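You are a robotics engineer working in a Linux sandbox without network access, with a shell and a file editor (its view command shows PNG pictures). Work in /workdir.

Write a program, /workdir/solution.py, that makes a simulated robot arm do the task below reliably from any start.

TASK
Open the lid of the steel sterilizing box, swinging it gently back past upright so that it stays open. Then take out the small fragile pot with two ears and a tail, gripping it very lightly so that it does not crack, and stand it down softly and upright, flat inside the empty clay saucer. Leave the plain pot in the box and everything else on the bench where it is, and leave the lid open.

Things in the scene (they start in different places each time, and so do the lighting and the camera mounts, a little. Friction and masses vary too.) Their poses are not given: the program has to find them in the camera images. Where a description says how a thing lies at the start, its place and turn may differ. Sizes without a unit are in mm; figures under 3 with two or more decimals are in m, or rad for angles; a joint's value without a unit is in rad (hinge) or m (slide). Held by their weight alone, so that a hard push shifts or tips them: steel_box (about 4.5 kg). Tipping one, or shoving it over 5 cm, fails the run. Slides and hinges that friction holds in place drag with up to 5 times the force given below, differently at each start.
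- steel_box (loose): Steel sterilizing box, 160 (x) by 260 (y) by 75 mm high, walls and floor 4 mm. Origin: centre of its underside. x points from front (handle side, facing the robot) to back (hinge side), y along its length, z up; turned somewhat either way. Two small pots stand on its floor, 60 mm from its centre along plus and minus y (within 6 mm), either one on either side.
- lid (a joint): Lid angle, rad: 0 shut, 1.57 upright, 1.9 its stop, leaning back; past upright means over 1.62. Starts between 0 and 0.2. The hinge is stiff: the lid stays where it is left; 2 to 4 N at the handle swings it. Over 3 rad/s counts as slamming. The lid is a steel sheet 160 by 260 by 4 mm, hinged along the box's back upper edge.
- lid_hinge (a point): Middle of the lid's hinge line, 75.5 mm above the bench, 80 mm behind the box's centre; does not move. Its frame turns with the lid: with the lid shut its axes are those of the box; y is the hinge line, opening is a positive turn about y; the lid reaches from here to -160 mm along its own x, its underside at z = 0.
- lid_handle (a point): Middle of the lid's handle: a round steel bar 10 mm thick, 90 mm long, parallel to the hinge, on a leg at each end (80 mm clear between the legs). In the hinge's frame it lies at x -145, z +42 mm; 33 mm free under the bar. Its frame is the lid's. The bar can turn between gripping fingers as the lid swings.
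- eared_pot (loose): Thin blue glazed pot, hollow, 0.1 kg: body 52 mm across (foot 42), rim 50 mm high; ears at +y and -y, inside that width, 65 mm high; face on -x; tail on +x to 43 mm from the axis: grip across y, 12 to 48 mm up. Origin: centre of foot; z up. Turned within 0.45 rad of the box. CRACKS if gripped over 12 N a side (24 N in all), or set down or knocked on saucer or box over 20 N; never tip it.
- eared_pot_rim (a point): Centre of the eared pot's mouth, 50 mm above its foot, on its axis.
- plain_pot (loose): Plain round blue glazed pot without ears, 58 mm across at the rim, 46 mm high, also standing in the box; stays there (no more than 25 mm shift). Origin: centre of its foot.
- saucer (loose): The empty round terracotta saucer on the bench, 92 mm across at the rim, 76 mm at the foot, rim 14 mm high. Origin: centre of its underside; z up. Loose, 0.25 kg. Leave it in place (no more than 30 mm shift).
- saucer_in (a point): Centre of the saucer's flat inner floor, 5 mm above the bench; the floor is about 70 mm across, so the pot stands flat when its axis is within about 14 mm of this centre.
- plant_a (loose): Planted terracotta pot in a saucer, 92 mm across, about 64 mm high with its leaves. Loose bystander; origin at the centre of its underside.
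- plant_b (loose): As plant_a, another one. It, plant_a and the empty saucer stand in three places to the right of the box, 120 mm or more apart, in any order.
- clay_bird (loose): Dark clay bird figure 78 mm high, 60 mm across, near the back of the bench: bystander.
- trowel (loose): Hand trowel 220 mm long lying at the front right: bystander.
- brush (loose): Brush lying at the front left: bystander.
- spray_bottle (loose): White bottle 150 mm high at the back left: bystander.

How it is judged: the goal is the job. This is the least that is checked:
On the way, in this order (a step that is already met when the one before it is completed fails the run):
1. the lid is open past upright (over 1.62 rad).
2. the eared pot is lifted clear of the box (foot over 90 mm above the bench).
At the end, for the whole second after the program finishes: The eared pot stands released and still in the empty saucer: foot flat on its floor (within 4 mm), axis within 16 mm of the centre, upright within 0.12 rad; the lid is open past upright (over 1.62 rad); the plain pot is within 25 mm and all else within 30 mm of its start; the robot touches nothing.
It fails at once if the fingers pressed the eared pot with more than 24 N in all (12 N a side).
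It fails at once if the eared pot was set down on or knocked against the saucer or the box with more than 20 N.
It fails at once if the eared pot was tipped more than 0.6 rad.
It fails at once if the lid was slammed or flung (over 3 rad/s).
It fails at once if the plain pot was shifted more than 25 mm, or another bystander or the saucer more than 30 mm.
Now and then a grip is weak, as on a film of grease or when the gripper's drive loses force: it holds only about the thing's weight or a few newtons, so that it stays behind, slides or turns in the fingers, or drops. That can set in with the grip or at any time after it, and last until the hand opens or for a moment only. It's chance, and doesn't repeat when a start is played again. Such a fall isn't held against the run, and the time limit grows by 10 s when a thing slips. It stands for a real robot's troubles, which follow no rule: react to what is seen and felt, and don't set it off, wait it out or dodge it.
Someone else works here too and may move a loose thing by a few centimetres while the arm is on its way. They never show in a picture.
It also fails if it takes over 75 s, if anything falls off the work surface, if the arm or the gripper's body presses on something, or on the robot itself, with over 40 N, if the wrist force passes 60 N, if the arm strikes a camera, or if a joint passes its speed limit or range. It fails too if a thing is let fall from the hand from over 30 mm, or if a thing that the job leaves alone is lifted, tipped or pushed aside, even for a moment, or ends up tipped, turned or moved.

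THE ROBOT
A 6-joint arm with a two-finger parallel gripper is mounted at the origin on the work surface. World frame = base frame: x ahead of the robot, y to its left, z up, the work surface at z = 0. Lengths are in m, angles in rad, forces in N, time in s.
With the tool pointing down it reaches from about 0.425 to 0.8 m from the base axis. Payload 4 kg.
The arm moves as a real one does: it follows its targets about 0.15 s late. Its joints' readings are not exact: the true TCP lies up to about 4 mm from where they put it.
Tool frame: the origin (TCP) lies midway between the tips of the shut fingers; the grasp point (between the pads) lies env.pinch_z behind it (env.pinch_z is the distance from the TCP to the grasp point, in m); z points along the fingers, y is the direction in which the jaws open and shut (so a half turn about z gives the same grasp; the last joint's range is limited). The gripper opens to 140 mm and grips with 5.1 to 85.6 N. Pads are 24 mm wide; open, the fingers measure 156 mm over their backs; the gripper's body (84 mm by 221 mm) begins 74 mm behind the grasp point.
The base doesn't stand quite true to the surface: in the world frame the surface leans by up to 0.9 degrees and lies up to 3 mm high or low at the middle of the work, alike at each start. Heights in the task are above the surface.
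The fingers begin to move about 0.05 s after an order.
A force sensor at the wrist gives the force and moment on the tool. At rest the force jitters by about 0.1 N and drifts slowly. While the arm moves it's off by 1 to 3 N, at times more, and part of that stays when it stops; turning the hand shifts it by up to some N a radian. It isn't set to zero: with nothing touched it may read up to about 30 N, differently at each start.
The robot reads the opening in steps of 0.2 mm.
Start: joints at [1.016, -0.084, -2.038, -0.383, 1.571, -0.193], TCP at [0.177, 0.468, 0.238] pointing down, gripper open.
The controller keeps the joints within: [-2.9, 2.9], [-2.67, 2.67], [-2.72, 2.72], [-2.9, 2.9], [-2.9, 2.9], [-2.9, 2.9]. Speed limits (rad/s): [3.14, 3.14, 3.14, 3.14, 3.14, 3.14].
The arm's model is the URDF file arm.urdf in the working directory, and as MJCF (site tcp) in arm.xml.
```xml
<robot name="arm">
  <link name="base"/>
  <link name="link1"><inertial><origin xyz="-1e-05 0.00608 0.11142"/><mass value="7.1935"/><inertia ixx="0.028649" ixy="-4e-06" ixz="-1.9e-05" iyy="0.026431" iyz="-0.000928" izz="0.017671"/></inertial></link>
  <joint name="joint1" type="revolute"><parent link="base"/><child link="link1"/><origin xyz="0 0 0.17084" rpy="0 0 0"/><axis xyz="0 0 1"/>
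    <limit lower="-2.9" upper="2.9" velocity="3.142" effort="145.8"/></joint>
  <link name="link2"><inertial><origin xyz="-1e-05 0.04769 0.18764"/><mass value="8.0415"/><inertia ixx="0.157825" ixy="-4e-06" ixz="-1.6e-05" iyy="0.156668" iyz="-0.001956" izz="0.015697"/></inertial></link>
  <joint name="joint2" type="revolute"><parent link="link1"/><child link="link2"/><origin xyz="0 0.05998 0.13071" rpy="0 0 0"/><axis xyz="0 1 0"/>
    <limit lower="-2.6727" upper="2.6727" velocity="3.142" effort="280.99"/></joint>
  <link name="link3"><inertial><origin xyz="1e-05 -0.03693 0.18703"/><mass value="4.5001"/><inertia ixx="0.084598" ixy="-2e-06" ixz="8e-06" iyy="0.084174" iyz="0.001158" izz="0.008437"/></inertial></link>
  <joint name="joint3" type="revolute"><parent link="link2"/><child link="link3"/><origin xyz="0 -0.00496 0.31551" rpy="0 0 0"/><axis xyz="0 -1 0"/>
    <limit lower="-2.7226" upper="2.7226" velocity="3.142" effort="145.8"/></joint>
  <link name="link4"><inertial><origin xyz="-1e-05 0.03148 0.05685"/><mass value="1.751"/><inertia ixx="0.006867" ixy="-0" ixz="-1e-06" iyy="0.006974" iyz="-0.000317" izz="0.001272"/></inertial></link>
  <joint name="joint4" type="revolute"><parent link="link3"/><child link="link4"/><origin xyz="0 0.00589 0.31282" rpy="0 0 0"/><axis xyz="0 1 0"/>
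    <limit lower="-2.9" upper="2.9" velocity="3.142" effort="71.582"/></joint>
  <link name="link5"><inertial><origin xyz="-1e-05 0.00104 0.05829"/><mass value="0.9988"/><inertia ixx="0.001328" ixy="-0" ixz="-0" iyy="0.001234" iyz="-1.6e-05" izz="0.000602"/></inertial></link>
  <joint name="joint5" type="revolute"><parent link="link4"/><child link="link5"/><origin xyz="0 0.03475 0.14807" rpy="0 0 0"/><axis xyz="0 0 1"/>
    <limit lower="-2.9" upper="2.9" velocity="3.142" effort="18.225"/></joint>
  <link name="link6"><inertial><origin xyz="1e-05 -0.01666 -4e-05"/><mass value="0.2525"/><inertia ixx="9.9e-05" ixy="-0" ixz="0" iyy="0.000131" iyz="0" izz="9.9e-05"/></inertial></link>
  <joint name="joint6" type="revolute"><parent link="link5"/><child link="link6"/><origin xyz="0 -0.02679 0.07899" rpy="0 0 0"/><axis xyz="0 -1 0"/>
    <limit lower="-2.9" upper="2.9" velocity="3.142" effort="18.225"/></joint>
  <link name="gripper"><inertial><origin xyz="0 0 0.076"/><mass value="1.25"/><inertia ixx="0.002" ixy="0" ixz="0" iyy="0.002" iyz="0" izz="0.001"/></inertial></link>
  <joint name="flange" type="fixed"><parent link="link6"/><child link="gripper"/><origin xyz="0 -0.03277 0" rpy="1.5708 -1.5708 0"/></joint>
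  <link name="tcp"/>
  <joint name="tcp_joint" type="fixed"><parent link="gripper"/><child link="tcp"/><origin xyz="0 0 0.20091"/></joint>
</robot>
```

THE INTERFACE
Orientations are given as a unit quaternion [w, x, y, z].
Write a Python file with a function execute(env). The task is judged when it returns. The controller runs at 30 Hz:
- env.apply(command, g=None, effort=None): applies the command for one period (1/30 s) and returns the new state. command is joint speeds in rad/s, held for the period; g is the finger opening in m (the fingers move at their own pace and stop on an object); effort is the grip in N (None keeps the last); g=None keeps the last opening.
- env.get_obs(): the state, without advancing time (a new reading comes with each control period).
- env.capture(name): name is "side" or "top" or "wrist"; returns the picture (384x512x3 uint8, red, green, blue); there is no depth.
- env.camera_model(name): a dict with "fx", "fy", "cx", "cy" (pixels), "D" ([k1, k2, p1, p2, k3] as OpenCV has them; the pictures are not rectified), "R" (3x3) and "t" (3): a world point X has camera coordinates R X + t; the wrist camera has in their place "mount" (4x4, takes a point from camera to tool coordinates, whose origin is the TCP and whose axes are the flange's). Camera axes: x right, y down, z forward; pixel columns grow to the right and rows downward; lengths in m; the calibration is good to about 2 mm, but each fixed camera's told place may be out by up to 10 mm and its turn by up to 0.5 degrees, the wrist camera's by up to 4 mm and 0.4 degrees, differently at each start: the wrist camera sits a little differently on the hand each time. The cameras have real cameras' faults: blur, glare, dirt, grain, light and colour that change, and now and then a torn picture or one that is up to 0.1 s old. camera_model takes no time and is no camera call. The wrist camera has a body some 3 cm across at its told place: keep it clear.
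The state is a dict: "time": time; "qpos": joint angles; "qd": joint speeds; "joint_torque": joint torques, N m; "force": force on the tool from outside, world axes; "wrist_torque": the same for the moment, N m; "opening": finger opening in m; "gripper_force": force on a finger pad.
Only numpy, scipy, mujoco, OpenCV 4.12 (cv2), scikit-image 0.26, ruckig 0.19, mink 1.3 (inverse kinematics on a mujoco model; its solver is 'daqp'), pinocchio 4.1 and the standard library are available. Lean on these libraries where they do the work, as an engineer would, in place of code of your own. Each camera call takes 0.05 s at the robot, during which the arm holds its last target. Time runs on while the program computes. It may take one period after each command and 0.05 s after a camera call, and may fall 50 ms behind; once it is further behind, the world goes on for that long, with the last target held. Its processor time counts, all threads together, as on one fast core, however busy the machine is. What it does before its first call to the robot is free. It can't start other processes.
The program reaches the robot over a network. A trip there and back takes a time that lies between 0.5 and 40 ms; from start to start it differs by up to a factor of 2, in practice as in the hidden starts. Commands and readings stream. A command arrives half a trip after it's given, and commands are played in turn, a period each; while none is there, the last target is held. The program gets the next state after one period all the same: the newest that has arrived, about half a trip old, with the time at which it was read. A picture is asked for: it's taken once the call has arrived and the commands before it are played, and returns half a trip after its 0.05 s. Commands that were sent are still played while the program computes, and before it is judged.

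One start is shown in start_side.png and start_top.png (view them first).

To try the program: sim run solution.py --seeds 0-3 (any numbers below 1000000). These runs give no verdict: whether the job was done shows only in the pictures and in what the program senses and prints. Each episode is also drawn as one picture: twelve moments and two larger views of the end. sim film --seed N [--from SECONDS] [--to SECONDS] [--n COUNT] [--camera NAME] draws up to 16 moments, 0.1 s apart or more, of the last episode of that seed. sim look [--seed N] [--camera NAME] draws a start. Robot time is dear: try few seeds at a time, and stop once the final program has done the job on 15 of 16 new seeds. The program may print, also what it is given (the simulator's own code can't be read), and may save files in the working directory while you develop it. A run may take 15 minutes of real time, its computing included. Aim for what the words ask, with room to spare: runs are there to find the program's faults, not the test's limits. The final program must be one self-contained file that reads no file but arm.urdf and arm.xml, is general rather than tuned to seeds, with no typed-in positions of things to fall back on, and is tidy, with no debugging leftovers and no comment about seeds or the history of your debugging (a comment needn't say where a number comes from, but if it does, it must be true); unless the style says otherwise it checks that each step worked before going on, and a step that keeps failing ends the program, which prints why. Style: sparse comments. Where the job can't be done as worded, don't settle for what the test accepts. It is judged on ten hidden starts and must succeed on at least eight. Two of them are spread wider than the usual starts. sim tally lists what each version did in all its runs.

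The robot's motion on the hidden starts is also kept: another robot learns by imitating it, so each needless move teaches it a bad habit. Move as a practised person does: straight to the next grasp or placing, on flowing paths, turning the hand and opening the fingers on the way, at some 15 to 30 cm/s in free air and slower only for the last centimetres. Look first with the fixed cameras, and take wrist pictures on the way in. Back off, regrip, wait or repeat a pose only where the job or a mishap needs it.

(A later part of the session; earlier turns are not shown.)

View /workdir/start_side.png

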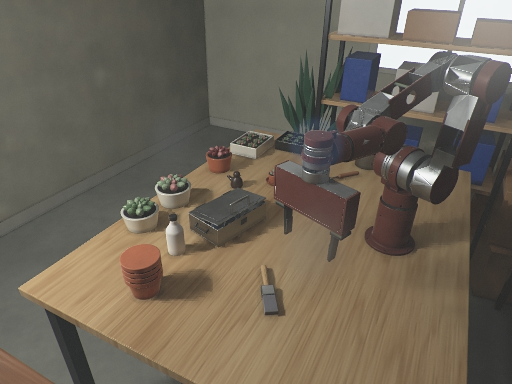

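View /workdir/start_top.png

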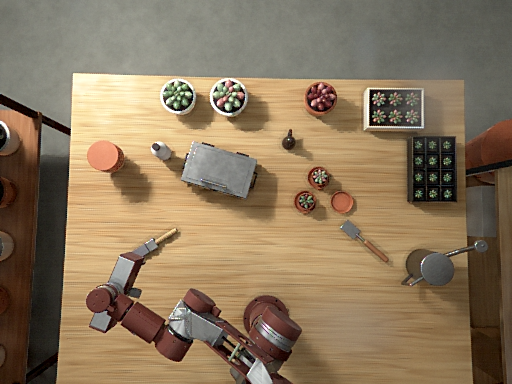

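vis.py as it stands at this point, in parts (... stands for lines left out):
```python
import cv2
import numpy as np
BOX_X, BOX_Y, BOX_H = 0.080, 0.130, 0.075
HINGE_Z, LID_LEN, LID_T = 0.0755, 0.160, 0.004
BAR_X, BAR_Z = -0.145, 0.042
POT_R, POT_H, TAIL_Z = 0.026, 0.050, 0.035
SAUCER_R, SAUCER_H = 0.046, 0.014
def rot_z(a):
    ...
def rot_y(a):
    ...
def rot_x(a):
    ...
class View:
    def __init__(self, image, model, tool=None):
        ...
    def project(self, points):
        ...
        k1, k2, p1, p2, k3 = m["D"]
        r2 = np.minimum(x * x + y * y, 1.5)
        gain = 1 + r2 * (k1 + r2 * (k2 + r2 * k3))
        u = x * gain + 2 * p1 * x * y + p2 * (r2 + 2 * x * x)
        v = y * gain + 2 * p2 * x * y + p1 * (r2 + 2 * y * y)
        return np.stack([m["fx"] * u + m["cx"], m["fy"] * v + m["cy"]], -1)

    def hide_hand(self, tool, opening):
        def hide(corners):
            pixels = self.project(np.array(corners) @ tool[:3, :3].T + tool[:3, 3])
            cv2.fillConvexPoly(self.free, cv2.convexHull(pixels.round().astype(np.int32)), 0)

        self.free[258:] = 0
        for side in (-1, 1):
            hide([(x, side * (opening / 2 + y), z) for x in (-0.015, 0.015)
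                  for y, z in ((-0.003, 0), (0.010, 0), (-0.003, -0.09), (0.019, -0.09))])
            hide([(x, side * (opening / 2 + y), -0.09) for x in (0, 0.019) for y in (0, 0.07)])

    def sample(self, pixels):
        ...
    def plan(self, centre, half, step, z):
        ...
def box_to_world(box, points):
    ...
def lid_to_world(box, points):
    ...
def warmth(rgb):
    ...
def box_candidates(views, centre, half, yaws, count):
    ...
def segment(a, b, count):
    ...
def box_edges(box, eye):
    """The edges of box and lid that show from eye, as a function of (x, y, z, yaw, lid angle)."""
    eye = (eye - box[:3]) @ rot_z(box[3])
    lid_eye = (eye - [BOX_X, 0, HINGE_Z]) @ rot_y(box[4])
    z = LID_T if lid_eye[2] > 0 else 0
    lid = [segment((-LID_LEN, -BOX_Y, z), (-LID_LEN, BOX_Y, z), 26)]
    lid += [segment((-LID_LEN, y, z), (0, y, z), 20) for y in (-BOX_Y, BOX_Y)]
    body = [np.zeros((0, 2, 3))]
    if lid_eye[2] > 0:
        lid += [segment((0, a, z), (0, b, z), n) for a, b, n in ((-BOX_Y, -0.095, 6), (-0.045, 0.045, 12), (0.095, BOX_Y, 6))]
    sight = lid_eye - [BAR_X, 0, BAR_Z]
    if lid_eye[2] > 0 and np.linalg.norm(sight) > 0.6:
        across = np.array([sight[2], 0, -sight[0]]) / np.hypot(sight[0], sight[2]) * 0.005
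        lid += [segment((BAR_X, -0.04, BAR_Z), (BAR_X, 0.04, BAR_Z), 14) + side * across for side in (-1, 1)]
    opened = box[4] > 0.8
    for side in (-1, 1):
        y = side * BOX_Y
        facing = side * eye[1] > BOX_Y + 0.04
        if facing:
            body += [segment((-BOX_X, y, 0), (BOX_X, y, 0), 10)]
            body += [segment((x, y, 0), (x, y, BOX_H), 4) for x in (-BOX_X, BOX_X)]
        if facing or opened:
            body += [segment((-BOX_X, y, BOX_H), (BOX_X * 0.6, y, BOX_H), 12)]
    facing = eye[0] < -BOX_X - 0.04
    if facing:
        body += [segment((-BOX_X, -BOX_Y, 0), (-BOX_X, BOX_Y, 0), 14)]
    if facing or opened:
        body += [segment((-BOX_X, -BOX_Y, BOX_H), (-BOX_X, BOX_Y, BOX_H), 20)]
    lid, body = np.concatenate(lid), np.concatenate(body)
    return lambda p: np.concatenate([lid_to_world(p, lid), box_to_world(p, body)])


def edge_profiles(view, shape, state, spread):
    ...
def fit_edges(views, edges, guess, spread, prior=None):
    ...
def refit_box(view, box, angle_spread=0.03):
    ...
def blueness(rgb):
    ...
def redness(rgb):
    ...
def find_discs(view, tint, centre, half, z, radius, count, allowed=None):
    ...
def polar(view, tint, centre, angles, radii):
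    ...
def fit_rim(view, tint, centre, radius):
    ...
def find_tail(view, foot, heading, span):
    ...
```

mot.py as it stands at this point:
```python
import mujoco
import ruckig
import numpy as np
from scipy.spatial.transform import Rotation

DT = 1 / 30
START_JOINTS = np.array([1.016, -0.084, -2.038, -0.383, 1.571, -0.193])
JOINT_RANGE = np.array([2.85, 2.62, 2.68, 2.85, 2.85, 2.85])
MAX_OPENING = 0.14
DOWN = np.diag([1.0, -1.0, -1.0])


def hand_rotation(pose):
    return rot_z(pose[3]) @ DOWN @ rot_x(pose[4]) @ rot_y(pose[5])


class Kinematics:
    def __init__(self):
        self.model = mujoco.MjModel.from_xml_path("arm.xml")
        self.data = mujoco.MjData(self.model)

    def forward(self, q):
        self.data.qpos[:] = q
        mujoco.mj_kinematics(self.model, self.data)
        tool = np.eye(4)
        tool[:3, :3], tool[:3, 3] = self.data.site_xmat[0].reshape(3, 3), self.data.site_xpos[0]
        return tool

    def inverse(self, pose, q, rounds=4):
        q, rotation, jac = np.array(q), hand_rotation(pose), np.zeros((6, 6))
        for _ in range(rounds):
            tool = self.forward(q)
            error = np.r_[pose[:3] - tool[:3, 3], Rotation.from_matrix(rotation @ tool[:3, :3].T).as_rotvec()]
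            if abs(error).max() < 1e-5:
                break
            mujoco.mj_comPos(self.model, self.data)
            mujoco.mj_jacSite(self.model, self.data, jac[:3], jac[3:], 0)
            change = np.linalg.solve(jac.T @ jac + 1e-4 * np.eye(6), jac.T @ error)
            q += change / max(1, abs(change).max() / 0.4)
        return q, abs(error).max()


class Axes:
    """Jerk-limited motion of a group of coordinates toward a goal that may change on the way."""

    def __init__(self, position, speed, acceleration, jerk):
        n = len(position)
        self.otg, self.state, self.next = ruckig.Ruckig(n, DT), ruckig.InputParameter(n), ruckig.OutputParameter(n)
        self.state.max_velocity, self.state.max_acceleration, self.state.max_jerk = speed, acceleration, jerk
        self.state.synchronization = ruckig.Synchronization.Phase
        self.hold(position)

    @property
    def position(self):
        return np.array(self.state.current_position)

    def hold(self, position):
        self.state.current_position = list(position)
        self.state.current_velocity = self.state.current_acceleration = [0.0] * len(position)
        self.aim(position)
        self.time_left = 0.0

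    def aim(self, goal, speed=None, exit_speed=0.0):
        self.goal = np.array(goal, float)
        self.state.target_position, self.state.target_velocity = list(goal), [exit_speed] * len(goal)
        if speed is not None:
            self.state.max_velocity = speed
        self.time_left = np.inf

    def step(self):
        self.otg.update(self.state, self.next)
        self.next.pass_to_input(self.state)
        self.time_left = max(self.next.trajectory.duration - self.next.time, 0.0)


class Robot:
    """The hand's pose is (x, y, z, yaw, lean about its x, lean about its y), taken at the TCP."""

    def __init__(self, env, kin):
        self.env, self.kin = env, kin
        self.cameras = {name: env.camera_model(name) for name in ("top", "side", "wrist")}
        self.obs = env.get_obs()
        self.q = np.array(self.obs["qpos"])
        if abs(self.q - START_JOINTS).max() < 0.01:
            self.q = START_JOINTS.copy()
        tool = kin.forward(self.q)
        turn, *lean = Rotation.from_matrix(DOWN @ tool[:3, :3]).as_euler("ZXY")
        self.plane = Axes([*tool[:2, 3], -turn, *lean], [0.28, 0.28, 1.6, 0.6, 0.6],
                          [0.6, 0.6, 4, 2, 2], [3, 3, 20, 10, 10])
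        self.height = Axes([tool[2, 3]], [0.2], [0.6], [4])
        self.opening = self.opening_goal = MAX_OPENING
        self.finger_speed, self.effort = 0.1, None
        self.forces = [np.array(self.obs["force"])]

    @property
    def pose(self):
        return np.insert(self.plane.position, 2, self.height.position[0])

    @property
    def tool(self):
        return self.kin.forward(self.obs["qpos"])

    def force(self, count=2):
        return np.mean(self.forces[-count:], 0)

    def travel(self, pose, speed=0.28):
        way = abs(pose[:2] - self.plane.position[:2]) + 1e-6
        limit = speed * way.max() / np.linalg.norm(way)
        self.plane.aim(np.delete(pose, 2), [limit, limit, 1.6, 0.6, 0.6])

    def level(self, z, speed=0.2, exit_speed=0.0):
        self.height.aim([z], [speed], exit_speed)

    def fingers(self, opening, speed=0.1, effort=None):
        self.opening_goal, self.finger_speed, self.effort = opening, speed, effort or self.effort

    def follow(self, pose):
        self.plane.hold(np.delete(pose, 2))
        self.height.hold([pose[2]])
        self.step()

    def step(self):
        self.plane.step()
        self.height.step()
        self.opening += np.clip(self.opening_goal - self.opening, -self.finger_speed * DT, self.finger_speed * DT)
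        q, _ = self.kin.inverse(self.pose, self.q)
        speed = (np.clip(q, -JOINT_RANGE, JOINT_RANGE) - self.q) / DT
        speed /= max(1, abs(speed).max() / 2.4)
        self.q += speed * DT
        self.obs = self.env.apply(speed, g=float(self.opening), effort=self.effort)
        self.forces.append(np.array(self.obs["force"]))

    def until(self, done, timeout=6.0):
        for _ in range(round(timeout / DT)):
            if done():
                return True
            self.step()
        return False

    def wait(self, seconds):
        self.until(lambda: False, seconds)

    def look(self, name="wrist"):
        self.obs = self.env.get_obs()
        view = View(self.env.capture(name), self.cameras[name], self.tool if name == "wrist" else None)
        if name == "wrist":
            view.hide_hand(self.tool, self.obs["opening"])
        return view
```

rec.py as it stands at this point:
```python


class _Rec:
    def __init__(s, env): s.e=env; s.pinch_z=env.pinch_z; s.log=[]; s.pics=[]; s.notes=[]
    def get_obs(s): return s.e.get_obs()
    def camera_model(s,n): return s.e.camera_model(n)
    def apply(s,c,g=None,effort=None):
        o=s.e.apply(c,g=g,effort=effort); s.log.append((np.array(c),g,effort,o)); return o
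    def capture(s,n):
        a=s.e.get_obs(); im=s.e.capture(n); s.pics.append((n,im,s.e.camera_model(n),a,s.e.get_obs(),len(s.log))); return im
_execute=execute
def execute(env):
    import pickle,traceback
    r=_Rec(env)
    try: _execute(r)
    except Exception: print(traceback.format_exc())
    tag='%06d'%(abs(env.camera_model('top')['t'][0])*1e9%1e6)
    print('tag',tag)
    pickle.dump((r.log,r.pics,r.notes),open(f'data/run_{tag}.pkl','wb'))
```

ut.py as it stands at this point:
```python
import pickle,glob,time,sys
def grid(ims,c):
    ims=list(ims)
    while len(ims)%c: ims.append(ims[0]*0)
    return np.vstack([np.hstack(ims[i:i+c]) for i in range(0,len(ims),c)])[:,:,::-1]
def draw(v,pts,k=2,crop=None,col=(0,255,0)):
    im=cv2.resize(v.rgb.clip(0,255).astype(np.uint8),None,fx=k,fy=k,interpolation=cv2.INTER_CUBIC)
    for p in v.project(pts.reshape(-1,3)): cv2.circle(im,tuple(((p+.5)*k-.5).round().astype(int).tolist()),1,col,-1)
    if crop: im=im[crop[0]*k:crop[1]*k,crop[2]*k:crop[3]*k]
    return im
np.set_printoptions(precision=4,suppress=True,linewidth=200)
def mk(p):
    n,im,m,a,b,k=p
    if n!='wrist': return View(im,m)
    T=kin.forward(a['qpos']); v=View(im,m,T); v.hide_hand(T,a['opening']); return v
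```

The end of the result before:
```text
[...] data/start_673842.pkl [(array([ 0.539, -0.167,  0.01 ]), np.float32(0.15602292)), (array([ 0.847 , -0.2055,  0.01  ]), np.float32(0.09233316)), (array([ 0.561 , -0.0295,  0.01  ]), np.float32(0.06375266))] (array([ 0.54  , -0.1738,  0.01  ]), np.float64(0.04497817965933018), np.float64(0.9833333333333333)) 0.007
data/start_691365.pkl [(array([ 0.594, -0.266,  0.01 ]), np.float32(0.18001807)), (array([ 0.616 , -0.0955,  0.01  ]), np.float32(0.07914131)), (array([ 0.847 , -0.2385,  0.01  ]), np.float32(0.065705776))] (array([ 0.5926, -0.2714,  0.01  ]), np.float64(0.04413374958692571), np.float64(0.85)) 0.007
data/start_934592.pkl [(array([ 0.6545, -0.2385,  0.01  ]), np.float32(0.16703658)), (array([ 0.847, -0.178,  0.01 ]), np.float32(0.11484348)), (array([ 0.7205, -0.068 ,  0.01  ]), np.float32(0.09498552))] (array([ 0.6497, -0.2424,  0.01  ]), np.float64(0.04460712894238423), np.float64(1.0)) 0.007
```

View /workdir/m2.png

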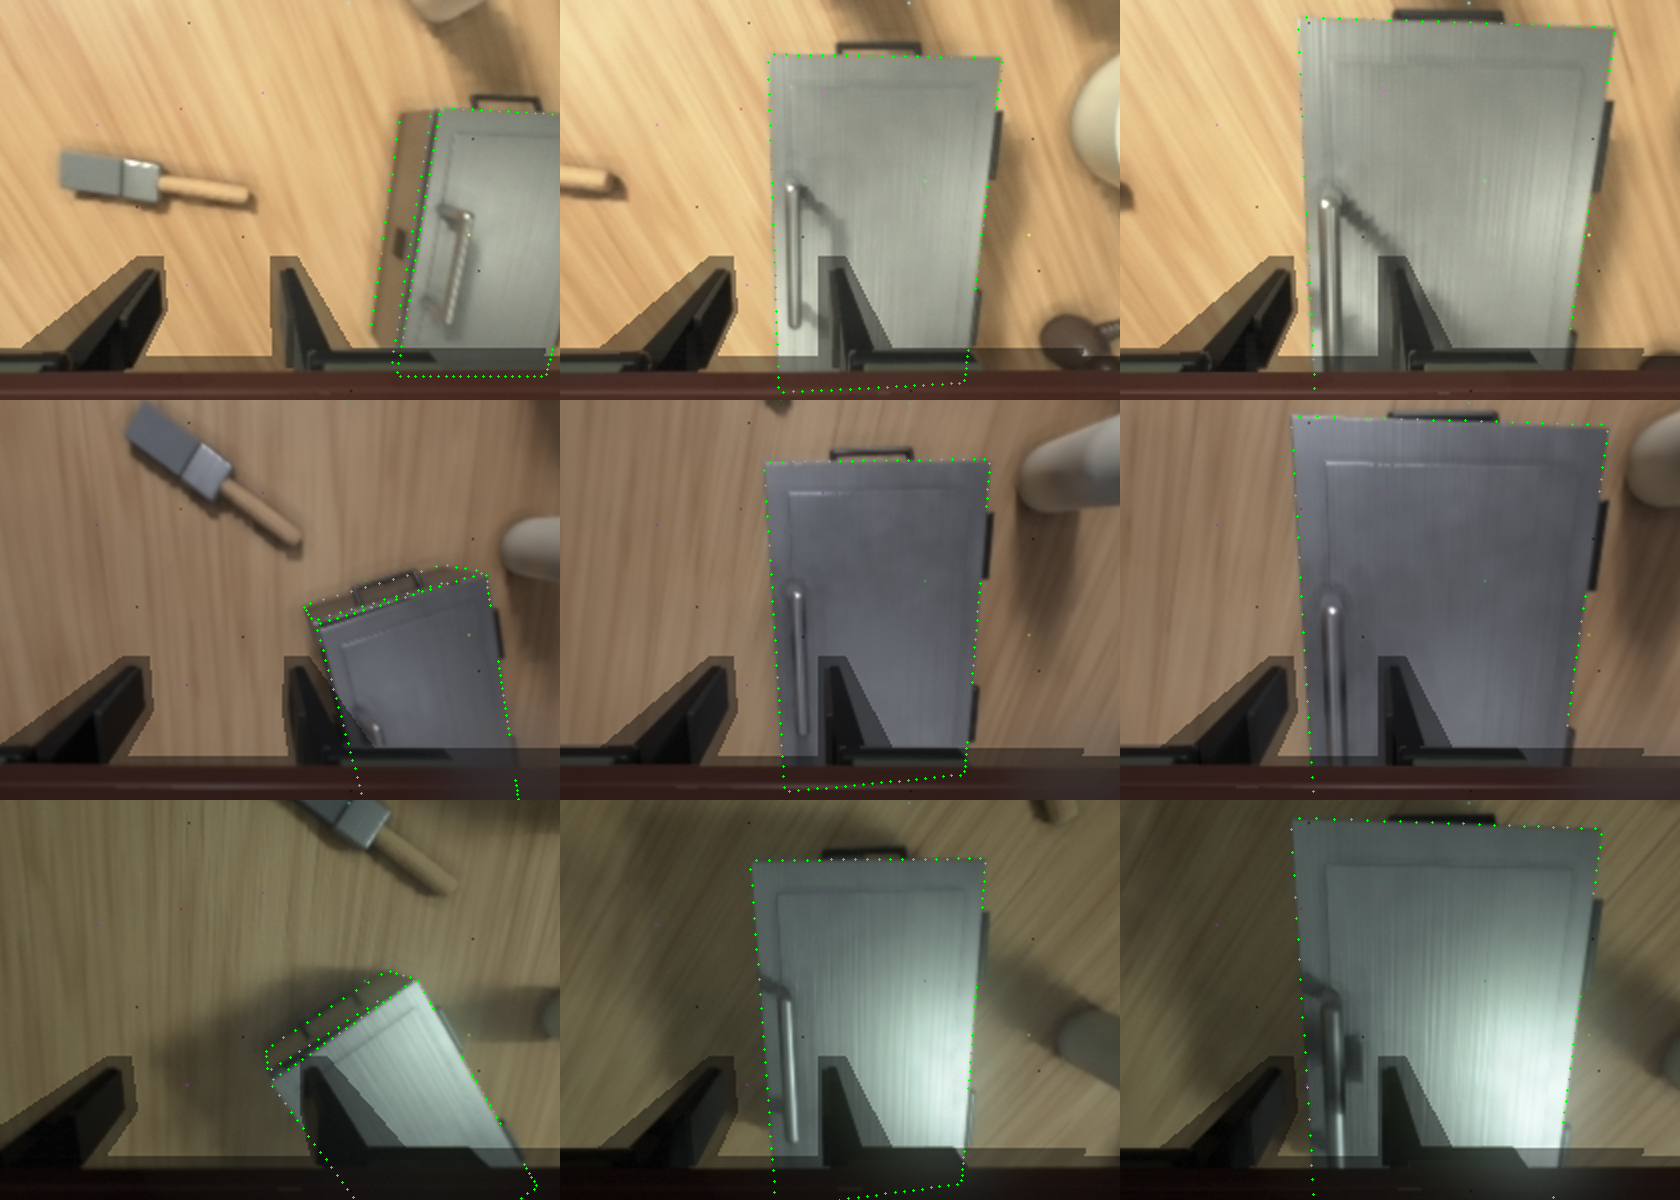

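```bash
cd /workdir; python - <<'E'
s=open('vis.py').read()
s=s.replace('''    facing = eye[0] < -BOX_X - 0.04
''','''    if opened and lid_eye[2] < 0:
        body += [segment((BOX_X - 0.001, -BOX_Y, BOX_H), (BOX_X - 0.001, BOX_Y, BOX_H), 14)]
    facing = eye[0] < -BOX_X - 0.04
''')
s=s.replace('''    def hide_hand(self, tool, opening):
        def hide(corners):
            pixels = self.project(np.array(corners) @ tool[:3, :3].T + tool[:3, 3])
            cv2.fillConvexPoly(self.free, cv2.convexHull(pixels.round().astype(np.int32)), 0)

''','''    def hide(self, points):
        cv2.fillConvexPoly(self.free, cv2.convexHull(self.project(points).round().astype(np.int32)), 0)

    def hide_hand(self, tool, opening):
        def hide(corners):
            self.hide(np.array(corners) @ tool[:3, :3].T + tool[:3, 3])

''')
open('vis.py','w').write(s)
E
cat > job.py <<'E'


def ring(centre, radius, count=16):
    a = np.linspace(0, 2 * np.pi, count, endpoint=False)
    return centre + radius * np.stack([np.cos(a), np.sin(a), 0 * a], 1)


def obstacle_points(box, plain):
    xs, ys = np.linspace(-BOX_X, BOX_X, 10), np.linspace(-BOX_Y, BOX_Y, 15)
    lid = [(x - BOX_X, y, 0) for x in xs for y in ys]
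    lid += [(BAR_X, y, z) for y in (-0.045, 0, 0.045) for z in (0.02, BAR_Z)]
    walls = [(x, side * y, BOX_H) for x in xs for side in (-1, 1) for y in (BOX_Y - 0.004, BOX_Y)]
    walls += [(side * (BOX_X - 0.002), y, BOX_H) for y in ys for side in (-1, 1)]
    walls += [(x, side * (BOX_Y + 0.022), 0.05) for x in (-0.035, -0.012, 0.012, 0.035) for side in (-1, 1)]
    points = [lid_to_world(box, lid), box_to_world(box, walls)]
    if plain is not None:
        points.append(ring(plain + [0, 0, 0.046], 0.029))
    return np.concatenate(points)


def clearance(pose, opening, points):
    """Least distance from fingers, gripper body, camera and wrist to the points."""
    local = (points - pose[:3]) @ hand_rotation(pose)
    finger = opening / 2 + 0.005
    centres = np.array([(0, finger, -0.045), (0, -finger, -0.045), (0, 0, -0.143), (0.077, 0.0215, -0.182),
                        (0, 0, -0.25)])
    halves = np.array([(0.012, 0.005, 0.045), (0.012, 0.005, 0.045), (0.042, 0.111, 0.058), (0.018, 0.018, 0.018),
                       (0.045, 0.045, 0.05)])
    beyond = abs(local[:, None] - centres) - halves
    return (np.linalg.norm(np.maximum(beyond, 0), axis=-1) + np.minimum(beyond.max(-1), 0)).min()


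def handle_pose(box):
    bar = lid_to_world(box, [BAR_X, 0, BAR_Z])
    reach = np.hypot(*bar[:2])
    lean = np.interp(reach, [0.38, 0.47, 0.72, 0.82], [-0.25, 0, 0, 0.16])
    pose = np.r_[bar, box[3] + np.pi / 2, -lean, 0]
    pose[:3] += BAR_DEPTH * hand_rotation(pose)[:, 2]
    return pose


class Failure(Exception):
    pass


class Job:
    def __init__(self, env):
        self.robot = Robot(env, Kinematics())
        self.box = self.saucer = self.pot = self.plain = None
        self.side_offset = np.zeros(5)
        self.heading, self.held = None, None

    def run(self):
        self.retry("find the box and the empty saucer", self.survey)
        self.retry("open the lid", self.open_lid)
        self.leave_handle()
        self.retry("stand the eared pot in the saucer", self.move_pot)

    def retry(self, what, step, attempts=4):
        for _ in range(attempts):
            try:
                return step()
            except Failure as trouble:
                print(f"{self.robot.obs['time']:.1f} s: {trouble}")
        raise Failure(f"could not {what}")

    def survey(self):
        top, side = self.robot.look("top"), self.robot.look("side")
        x, y, yaw, contrast = box_candidates([top, side], np.array([0.55, 0.1]), 0.3, np.arange(-1, 1.01, 0.1), 1)[0]
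        box = np.array([x, y, 0, yaw, 0.1])
        from_top, top_quality = fit_edges([top], box_edges, box, [0.015, 0.015, 0.001, 0.06, 0.01])
        if top_quality > 0.55:
            box = from_top
        from_side, side_quality = fit_edges([side], box_edges, box, [0.015, 0.015, 0.002, 0.03, 0.05])
        dbg('survey', from_top, top_quality, from_side, side_quality, contrast)
        if contrast < 0.6 or max(top_quality, side_quality) < 0.5:
            raise Failure("no box in the fixed cameras' pictures")
        self.side_box = from_side
        self.box = np.r_[(box[:2] + from_side[:2]) / 2, 0, (box[3] + from_side[3]) / 2, np.clip(from_side[4], 0, 0.2)]
        self.find_saucer(top)

    def find_saucer(self, top):
        def allowed(grid):
            reach = np.hypot(grid[..., 0], grid[..., 1])
            return (reach > 0.36) & (reach < 0.83) & (grid[..., 1] < self.box[1] - 0.1)

        (centre, contrast), = find_discs(top, redness, np.array([0.52, -0.2]), 0.34, SAUCER_H, 0.044, 1, allowed)
        centre, radius, seen = fit_rim(top, redness, centre, SAUCER_R)
        dbg('saucer', centre, contrast, radius, seen)
        if contrast < 0.05 or seen < 0.4 or abs(radius - SAUCER_R) > 0.007:
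            raise Failure("no empty saucer in the top picture")
        self.saucer = centre * [1, 1, 0]

    def see_box(self):
        """Update the box from a wrist picture. Returns how far the handle moved, or None if unseen."""
        fit, quality = refit_box(self.robot.look(), self.box)
        dbg('box', fit, quality)
        if quality < 0.55:
            return None
        before = handle_pose(self.box)
        change = fit[4] - self.box[4]
        self.box = np.r_[fit[:2], 0, fit[3], max(self.box[4] + change * (0.25 if abs(change) < 0.06 else 0.7), 0)]
        return np.linalg.norm(handle_pose(self.box)[:2] - before[:2])

    def see_lid(self, angles):
        """Update the lid angle and the box's slide from a side picture."""
        view = self.robot.look("side")
        fits = [fit_edges([view], box_edges, np.r_[self.box[:4] + self.side_offset[:4], angle],
                          [0.01, 0.006, 0.002, 0.02, 0.07], [0.05, 0.05, 0.002, 0.05, 0.3]) for angle in angles]
        fit, quality = max(fits, key=lambda fit: fit[1])
        dbg('lid', fit - self.side_offset, quality)
        if quality < 0.45:
            return False
        self.box = np.r_[fit[:2] - self.side_offset[:2], 0, self.box[3], np.clip(fit[4], 0, 1.9)]
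        return True

    def descend(self, z, speed, limit, exit_speed=0.0):
        """Lower the hand to z; stop and return False if it meets a force over limit on the way."""
        robot = self.robot
        robot.level(z, speed, exit_speed)
        rest = robot.force(8)
        robot.until(lambda: robot.height.time_left < DT or robot.force()[2] - rest[2] > limit)
        if robot.force()[2] - rest[2] > limit:
            robot.halt()
            return False
        return True

    def open_lid(self):
        self.reach_handle()
        try:
            self.swing_lid()
        except Failure:
            self.release_handle()
            self.robot.level(max(self.above_handle(), self.robot.pose[2] + 0.01), 0.12)
            self.robot.until(lambda: self.robot.height.time_left < DT)
            self.see_lid(np.arange(self.box[4] + 0.1, max(self.box[4] - 0.8, -0.1), -0.15))
            raise
        self.release_handle()

    def above_handle(self):
        return lid_to_world(self.box, [(BAR_X, 0, BAR_Z), (-LID_LEN, 0, 0)])[:, 2].max() + 0.022

    def reach_handle(self):
        robot = self.robot
        robot.travel(handle_pose(self.box))
        robot.fingers(0.05 if self.box[4] < 0.4 else 0.034, 0.07)
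        robot.step()
        if robot.plane.time_left > 1.2:
            robot.until(lambda: robot.plane.time_left < 0.8)
            self.see_box()
            robot.travel(handle_pose(self.box))
        robot.level(self.above_handle(), 0.13)
        for _ in range(5):
            robot.until(lambda: robot.plane.time_left < 0.1)
            shift = self.see_box()
            robot.travel(handle_pose(self.box))
            if shift is not None and shift < 0.012:
                break
        else:
            raise Failure("the box does not show clearly in the wrist camera")
        if not self.descend(handle_pose(self.box)[2], 0.1, 9):
            robot.level(self.above_handle() + 0.01, 0.12)
            robot.until(lambda: robot.height.time_left < DT)
            raise Failure("the fingers met something on the way down to the handle")
        robot.wait(0.1)
        shift = self.see_box()
        if shift is not None and shift > 0.01:
            robot.level(self.above_handle(), 0.12)
            robot.until(lambda: robot.height.time_left < 0.1)
            raise Failure("the box has been moved")

    def swing_lid(self):
        robot = self.robot
        robot.travel(np.r_[handle_pose(self.box)[:2], robot.pose[2:]])
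        robot.fingers(0.0, 0.08, HANDLE_GRIP)
        robot.wait(0.15)
        rest = robot.force(4)
        robot.until(lambda: robot.obs["gripper_force"] > 0.6 * HANDLE_GRIP or robot.obs["opening"] < 0.004, 1.0)
        if not 0.005 < robot.obs["opening"] < 0.014:
            raise Failure("the fingers missed the handle")
        if self.box[4] < 0.25 and np.linalg.norm(self.side_box[:2] - self.box[:2]) < 0.03:
            self.side_offset[[0, 1, 3]] = (self.side_box - self.box)[[0, 1, 3]]
        note('swing', rest, self.box.copy())
        for _ in range(3):
            self.follow_arc(rest)
            robot.wait(0.1)
            if not self.see_lid([self.box[4] - 0.02, self.box[4] - 0.15]):
                continue
            if self.box[4] > 1.74:
                return
        raise Failure("the lid is not seen to stand past upright")

    def follow_arc(self, rest):
        """Swing the handle round the hinge, steering the force on it so that the box does not slide."""
        robot, box = self.robot, self.box
        angle = Axes([box[4]], [0.9], [1.6], [8])
        angle.aim([LID_OPEN])
        offset, drag = robot.pose - handle_pose(box), 0.0
        while angle.time_left > 0:
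            angle.step()
            box[4] = angle.position[0]
            bar = robot.tool[:3] @ [0, 0, -BAR_DEPTH, 1]
            x, _, z = (bar - lid_to_world(box, [0, 0, 0])) @ rot_z(box[3])
            bearing = np.arctan2(z, -x)
            turn = rot_z(box[3]) @ rot_y(bearing)
            outward, sideways, onward = -turn[:, 0], turn[:, 1], turn[:, 2]
            push = rest - robot.force()
            drag += 0.2 * (push @ onward - drag)
            # Pulling outward early and pressing inward late keeps the box within its friction on the bench.
            wanted = max(drag, 0) * np.interp(bearing, [0.3, 0.7, 1.05, 1.25, 1.5], [0.25, 0.6, 0.5, 0, -0.7])
            gain = 0.0006 + 0.0008 * outward[2] ** 2
            offset[:3] += DT * (gain * (wanted - push @ outward) * outward - 0.0006 * (push @ sideways) * sideways)
            dbg2(bearing, box[4], push @ onward, push @ outward, wanted, offset[:3] @ rot_z(box[3]), robot.obs['opening'])
            robot.follow(handle_pose(box) + offset)
            if not 0.005 < robot.obs["opening"] < 0.016:
                raise Failure("the handle slipped from the fingers")
            if np.linalg.norm(push) > 35:
                raise Failure("the lid jams")

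    def release_handle(self):
        robot = self.robot
        robot.opening = robot.obs["opening"]
        robot.fingers(max(0.024, robot.opening + 0.006), 0.08)
        robot.wait(0.2)

    def leave_handle(self):
        robot = self.robot
        clear = self.above_handle()
        robot.level(clear + 0.005)
        robot.until(lambda: robot.pose[2] > clear - 0.025)
        robot.travel(np.r_[self.box[:3], self.box[3], 0, POT_LEAN])
        robot.wait(0.4)
        self.tracks = []
        for _ in range(4):
            if self.see_pots() is not None:
                break
            robot.wait(0.25)

    def see_pots(self):
        """Update both pots from a wrist picture. Returns how far the eared one moved, or None if unsure."""
        view = self.robot.look()
        rim = self.box[:3] + [0, 0, 0.004 + POT_H]
        pots = []
        for centre, contrast in find_discs(view, blueness, rim, 0.14, rim[2], POT_R, 2, self.in_box):
            centre, radius, seen = fit_rim(view, blueness, centre, POT_R)
            foot = centre - [0, 0, POT_H]
            heading, tail = find_tail(view, foot, self.box[3], 0.9)
            dbg('pot', foot, contrast, radius, seen, heading - self.box[3], tail)
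            if contrast > 0.06 and seen > 0.45:
                pots.append((tail / contrast, foot, heading))
        pots.sort(key=lambda pot: -pot[0])
        if not pots or pots[0][0] < 0.22 or (len(pots) == 2 and pots[1][0] > 0.5 * pots[0][0]):
            return None
        shift = np.inf if self.pot is None else np.linalg.norm(pots[0][1] - self.pot)
        _, self.pot, self.heading = pots[0]
        if len(pots) == 2:
            self.plain = pots[1][1]
        return shift

    def in_box(self, points):
        local = (points - self.box[:3]) @ rot_z(self.box[3])
        return (abs(local[..., 0]) < BOX_X) & (abs(local[..., 1]) < BOX_Y)

    def strain(self, pose, points):
        """Cost of a pose for nearing the joints' limits, or the forearm nearing the points."""
        kin = self.robot.kin
        q, error = kin.inverse(pose, self.robot.q, 15)
        wrist, elbow = kin.data.body("link6").xpos, kin.data.body("link4").xpos
        line = elbow + np.linspace(-0.1, 1, 7)[:, None] * (wrist - elbow)
        gap = np.linalg.norm(points[:, None] - line, axis=-1).min() - 0.06
        return (1000 * error + 20 * max(abs(q[2]) - 2.56, 0.4 - abs(q[2]), 0) + 50 * max(abs(q[5]) - 2.7, 0)
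                + 100 * max(0.015 - gap, 0))

    def best_pose(self, options, points):
        """The cheapest of (cost, pose, opening), counting nearness to obstacles and joint limits."""
        costs = [cost + 200 * max(0.012 - clearance(pose, opening, points), 0) for cost, pose, opening in options]
        best, choice = np.inf, None
        for k in np.argsort(costs)[:12]:
            if costs[k] >= best:
                break
            total = costs[k] + self.strain(options[k][1], points)
            if total < best:
                best, choice = total, options[k]
        dbg('best', best, choice, clearance(choice[1], choice[2], points))
        return choice[1], choice[2]

    def plan_grasp(self):
        options = []
        for turn in np.arange(-0.6, 0.61, 0.15):
            for lean in (0.04, POT_LEAN, 0.22, 0.32):
                pose = np.r_[self.pot + [0, 0, GRASP_Z], self.heading + turn, 0, lean]
                pose[:3] += self.robot.env.pinch_z * hand_rotation(pose)[:, 2]
                cost = abs(turn) + 2 * abs(lean - POT_LEAN)
                options += [(cost, pose, 0.08), (cost + 0.4, pose, 0.07)]
        return self.best_pose(options, obstacle_points(self.box, self.plain))

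    def move_pot(self):
        self.reach_pot()
        self.grip_pot()
        self.carry_pot()
        self.set_down()

    def reach_pot(self):
        robot = self.robot
        if self.pot is None:
            raise Failure("the eared pot cannot be told from the plain one")
        grasp, opening = self.plan_grasp()
        robot.travel(grasp)
        robot.fingers(opening)
        robot.until(lambda: robot.plane.time_left < 0.55)
        robot.level(0.092)
        for _ in range(5):
            robot.until(lambda: robot.plane.time_left < DT and robot.pose[2] < 0.15)
            shift = self.see_pots()
            if shift is not None:
                grasp, opening = self.plan_grasp()
                robot.travel(grasp)
                robot.fingers(opening)
                robot.step()
                if shift < 0.02:
                    break
        else:
            raise Failure("the eared pot does not show clearly in the wrist camera")
        robot.until(lambda: robot.pose[2] < 0.115)
        self.see_pots()
        grasp, opening = self.plan_grasp()
        robot.travel(grasp)
        if not self.descend(grasp[2], 0.1, 5):
            raise Failure("the fingers met something on the way down to the pot")

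    def grip_pot(self):
        robot = self.robot
        robot.fingers(0.04, 0.04, POT_GRIP)
        robot.until(lambda: robot.obs["gripper_force"] > 0.7 * POT_GRIP and robot.obs["opening"] < 0.057, 1.5)
        note('grip')
        view = robot.look()
        centre, radius, seen = fit_rim(view, blueness, self.pot + [0, 0, POT_H], POT_R)
        dbg('gripped', centre, radius, seen, robot.obs['opening'], robot.obs['gripper_force'], robot.tool[:3, 3])
        if seen > 0.3:
            self.pot = centre - [0, 0, POT_H]
        tool = robot.tool
        self.held = (self.pot - tool[:3, 3]) @ tool[:3, :3]

    def place_pose(self, yaw):
        pose = np.r_[self.saucer + [0, 0, 0.005], yaw, self.robot.pose[4:]]
        pose[:3] -= hand_rotation(pose) @ self.held
        return pose

    def see_saucer(self):
        robot = self.robot
        view, tool = robot.look(), robot.tool
        foot = tool[:3] @ np.r_[self.held, 1]
        view.hide(np.r_[ring(foot, 0.026), ring(foot + [0, 0, POT_H], 0.031)])
        (centre, contrast), = find_discs(view, redness, self.saucer, 0.07, SAUCER_H, 0.044, 1)
        centre, radius, seen = fit_rim(view, redness, centre, SAUCER_R)
        dbg('saucer', centre, contrast, radius, seen)
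        if contrast < 0.05 or seen < 0.3 or abs(radius - SAUCER_R) > 0.006:
            return None
        shift = np.linalg.norm(centre[:2] - self.saucer[:2])
        self.saucer = centre * [1, 1, 0]
        return shift

    def carry_pot(self):
        robot = self.robot
        start = robot.pose
        foot_below = start[2] - self.pot[2]
        carry_z = CARRY_Z + foot_below
        robot.level(carry_z, 0.15)
        robot.step()
        points = obstacle_points(self.box, None)
        along = start[3] + np.arctan2(*self.saucer[1::-1]) - np.arctan2(*start[1::-1])
        options = [(0.3 * abs(turn), self.place_pose(along + turn), 0.07) for turn in np.arange(-2.4, 2.41, 0.3)]
        yaw = self.best_pose(options, points)[0][3]
        robot.step()

        def clear(a, b):
            poses = np.linspace(a, b, 14)[1:]
            poses[:, 2] = carry_z
            return all(clearance(pose, 0.052, points) > 0.015 for pose in poses)

        robot.until(lambda: robot.pose[2] > 0.065 + foot_below)
        goal = self.place_pose(yaw)
        if not clear(start, goal):
            vias = [np.r_[box_to_world(self.box, [x, y, 0]), turn, start[4:]]
                    for x in (0, -0.04, -0.08) for y in (-0.2, -0.26, -0.32) for turn in (start[3], (start[3] + yaw) / 2, yaw)]
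            vias.sort(key=lambda via: np.linalg.norm((via - start)[:2]) + np.linalg.norm((via - goal)[:2]))
            via = next(via for via in vias if clear(start, via) and clear(via, goal))
            dbg('via', via)
            robot.travel(via, 0.25)
            robot.until(lambda: clear(robot.pose, goal))
        robot.travel(goal, 0.25)
        robot.until(lambda: robot.plane.time_left < 0.75)
        self.see_saucer()
        robot.travel(self.place_pose(yaw), 0.25)
        robot.until(lambda: robot.plane.time_left < 0.45)
        robot.level(0.035 + foot_below, 0.15)
        for _ in range(5):
            robot.until(lambda: robot.plane.time_left < DT)
            shift = self.see_saucer()
            robot.travel(self.place_pose(yaw), 0.25)
            if shift is not None and shift < 0.015:
                break
        self.place = self.place_pose(yaw)

    def set_down(self):
        robot = self.robot
        floor = self.place[2]
        robot.until(lambda: robot.pose[2] < floor + 0.055)
        self.see_saucer()
        robot.travel(self.place_pose(self.place[3]))
        note('down', floor)
        if self.descend(floor + 0.008, 0.1, 4, -0.015):
            robot.level(floor - 0.007, 0.015)
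            robot.until(lambda: robot.height.time_left < DT or robot.force()[2] - np.median(robot.forces[-12:-4], 0)[2] > 2)
            robot.halt()
        dbg('down', robot.tool[2, 3] - floor)
        note('touch')
        robot.wait(0.1)
        robot.opening = robot.obs["opening"]
        robot.fingers(0.072, 0.05)
        robot.wait(0.4)
        robot.level(0.11, 0.15)
        robot.until(lambda: robot.height.time_left < DT)
        robot.wait(0.1)
        robot.look()


def execute(env):
    job = Job(env)
    try:
        job.run()
    except Failure as trouble:
        print(f"Stopped: {trouble}")
E
python - <<'E'
s=open('mot.py').read()
s=s.replace("MAX_OPENING = 0.14\n","MAX_OPENING = 0.14\nBAR_DEPTH, HANDLE_GRIP, LID_OPEN = 0.021, 16.0, 1.83\nGRASP_Z, POT_GRIP, POT_LEAN, CARRY_Z = 0.029, 6.0, 0.12, 0.11\n")
s=s.replace('''    def follow(''','''    def halt(self):
        """Stop the descent at once, taking back half of what the arm still lags behind."""
        self.height.hold([(self.pose[2] + self.tool[2, 3]) / 2])

    def follow(''')
open('mot.py','w').write(s)
s=open('rec.py').read()
s=s.replace("    r=_Rec(env)\n","    global _R\n    _R=r=_Rec(env)\n")
s+='''np.set_printoptions(precision=4,suppress=True,linewidth=200)
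def dbg(*a): print('%.2f'%(_R.log[-1][3]['time'] if _R.log else 0),*[round(float(x),4) if isinstance(x,(float,np.floating)) else x for x in a])
def dbg2(*a): _R.notes.append(('arc',len(_R.log),*a))
def note(n,*a): _R.notes.append((n,len(_R.log),*a))
'''
open('rec.py','w').write(s)
E
mkdir -p old; mv data/run_* old/; cat vis.py mot.py job.py rec.py > dev.py; sim run dev.py --seeds 0,9
```

```text
seed 0: ran (19.22 s, 0.07 s of it while the program computed)
  peaks (forces smoothed over 0.04 s; joint_speed as a share of its limit): {'wrist_N': 12.92, 'joint_speed': 0.51}
  printed:
    0.00 survey [ 0.6145  0.1905  0.0001 -0.4717  0.099 ] 0.8716 [ 0.5979  0.2039 -0.0014 -0.4611  0.0612] 0.6703 1.846
    0.00 saucer [ 0.5255 -0.2942  0.014 ] 0.1234 0.0447 0.9167
    1.59 box [ 0.6111  0.1868  0.0014 -0.4648  0.0641] 0.9684
    2.39 box [ 0.6117  0.1844  0.0024 -0.4605  0.0675] 0.8525
    3.35 box [ 0.6125  0.1836  0.0016 -0.4568  0.0838] 0.8571
    6.88 lid [ 0.6137  0.1827 -0.0013 -0.4329  1.7817] 0.8013
    8.04 pot [0.6433 0.2368 0.004 ] 0.2234 0.0243 1.0 -0.2 0.0225
    8.04 pot [0.5897 0.1296 0.004 ] 0.1843 0.0249 0.8833 0.25 0.1177
    8.04 best 0.0024 (np.float64(1.1102230246251565e-16), array([ 0.591 ,  0.1293,  0.0216, -0.2068,  0.    ,  0.12  ]), 0.08) 0.0163
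    9.41 pot [0.6408 0.2418 0.004 ] 0.2217 0.0241 1.0 -0.9 0.0112
    9.41 pot [0.5828 0.1339 0.004 ] 0.2085 0.0229 1.0 0.2 0.1181
    9.41 best 0.0014 (np.float64(1.1102230246251565e-16), array([ 0.5842,  0.1336,  0.0216, -0.2568,  0.    ,  0.12  ]), 0.08) 0.0167
    9.67 pot [0.5852 0.1345 0.004 ] 0.2026 0.0249 0.9667 0.2 0.1192
    9.67 pot [0.6435 0.2395 0.004 ] 0.1562 0.0278 1.0 0.3 -0.0067
    9.67 best 0.0002 (np.float64(1.1102230246251565e-16), array([ 0.5865,  0.1341,  0.0216, -0.2568,  0.    ,  0.12  ]), 0.08) 0.0179
    11.67 gripped [0.5825 0.1339 0.054 ] 0.0259 0.2167 0.0514 5.9977 [0.5867 0.1345 0.0218]
    11.77 best 0.0 (np.float64(3.996802888650563e-16), array([ 0.5267, -0.2952,  0.0228, -0.9919, -0.    ,  0.12  ]), 0.07) 0.2096
    12.37 via [ 0.5255  0.0032  0.     -0.2568 -0.      0.12  ]
    13.97 saucer [ 0.5196 -0.2956  0.014 ] 0.088 0.0465 1.0
    14.76 saucer [ 0.5191 -0.2948  0.014 ] 0.0769 0.046 0.5
    14.95 saucer [ 0.5189 -0.295   0.014 ] 0.074 0.0457 0.4667
    16.28 down 0.002
    tag 154028
seed 9: ran (18.6 s, 0.06 s of it while the program computed)
  peaks (forces smoothed over 0.04 s; joint_speed as a share of its limit): {'wrist_N': 16.55, 'joint_speed': 0.55}
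  printed:
    0.00 survey [ 0.5769  0.0697  0.0001 -0.1618  0.1   ] 0.6645 [ 0.5601  0.0965 -0.0013 -0.166   0.1027] 0.4451 1.4319
    0.00 saucer [ 0.5268 -0.1359  0.014 ] 0.1652 0.0437 0.9
    1.74 box [ 0.5731  0.0672 -0.0009 -0.1764  0.0967] 0.6442
    2.53 box [ 0.5698  0.065   0.0037 -0.1776  0.1101] 0.9667
    3.42 box [ 0.5701  0.0643  0.0031 -0.1732  0.1204] 0.9643
    6.88 lid [ 0.5585  0.0981 -0.001  -0.1501  1.8285] 0.6987
    8.05 pot [0.5558 0.002  0.004 ] 0.1677 0.0245 1.0 0.75 0.0243
    8.05 pot [0.5833 0.1248 0.004 ] 0.1379 0.0273 0.9667 0.35 0.0829
    8.05 best 0.2323 (np.float64(0.1499999999999999), array([0.5846, 0.1248, 0.0216, 0.0268, 0.    , 0.12  ]), 0.08) 0.0116
    9.44 pot [0.5809 0.1257 0.004 ] 0.146 0.0266 0.9333 0.3 0.1068
    9.44 pot [0.5536 0.0024 0.004 ] 0.0947 0.0286 0.7667 -0.15 -0.0003
    9.44 best 0.1513 (np.float64(0.1499999999999999), array([ 0.5822,  0.1257,  0.0216, -0.0232,  0.    ,  0.12  ]), 0.08) 0.0137
    9.67 pot [0.5798 0.125  0.004 ] 0.1448 0.0267 0.9667 0.35 0.0797
    9.67 pot [0.5529 0.0043 0.004 ] 0.1326 0.0289 0.7333 0.9 0.0017
    9.67 best 0.1503 (np.float64(0.1499999999999999), array([0.5812, 0.1251, 0.0216, 0.0268, 0.    , 0.12  ]), 0.08) 0.0145
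    11.69 gripped [0.5794 0.1228 0.054 ] 0.0258 0.25 0.0506 6.0726 [0.5813 0.1254 0.0217]
    11.79 best 0.0001 (np.float64(3.996802888650563e-16), array([ 0.5284, -0.1363,  0.0227, -0.4377, -0.    ,  0.12  ]), 0.07) 0.0203
    13.32 saucer [ 0.5172 -0.1442  0.014 ] 0.0895 0.0464 1.0
    14.16 saucer [ 0.5141 -0.1448  0.014 ] 0.0793 0.0463 0.3667
    14.32 saucer [ 0.5139 -0.1447  0.014 ] 0.0604 0.0462 0.4167
    15.68 down 0.0014
    tag 632574
seed 0 drawn, picture: /workdir/pics/film_22_0.png
seed 9 drawn, picture: /workdir/pics/film_22_9.png
2 run
```

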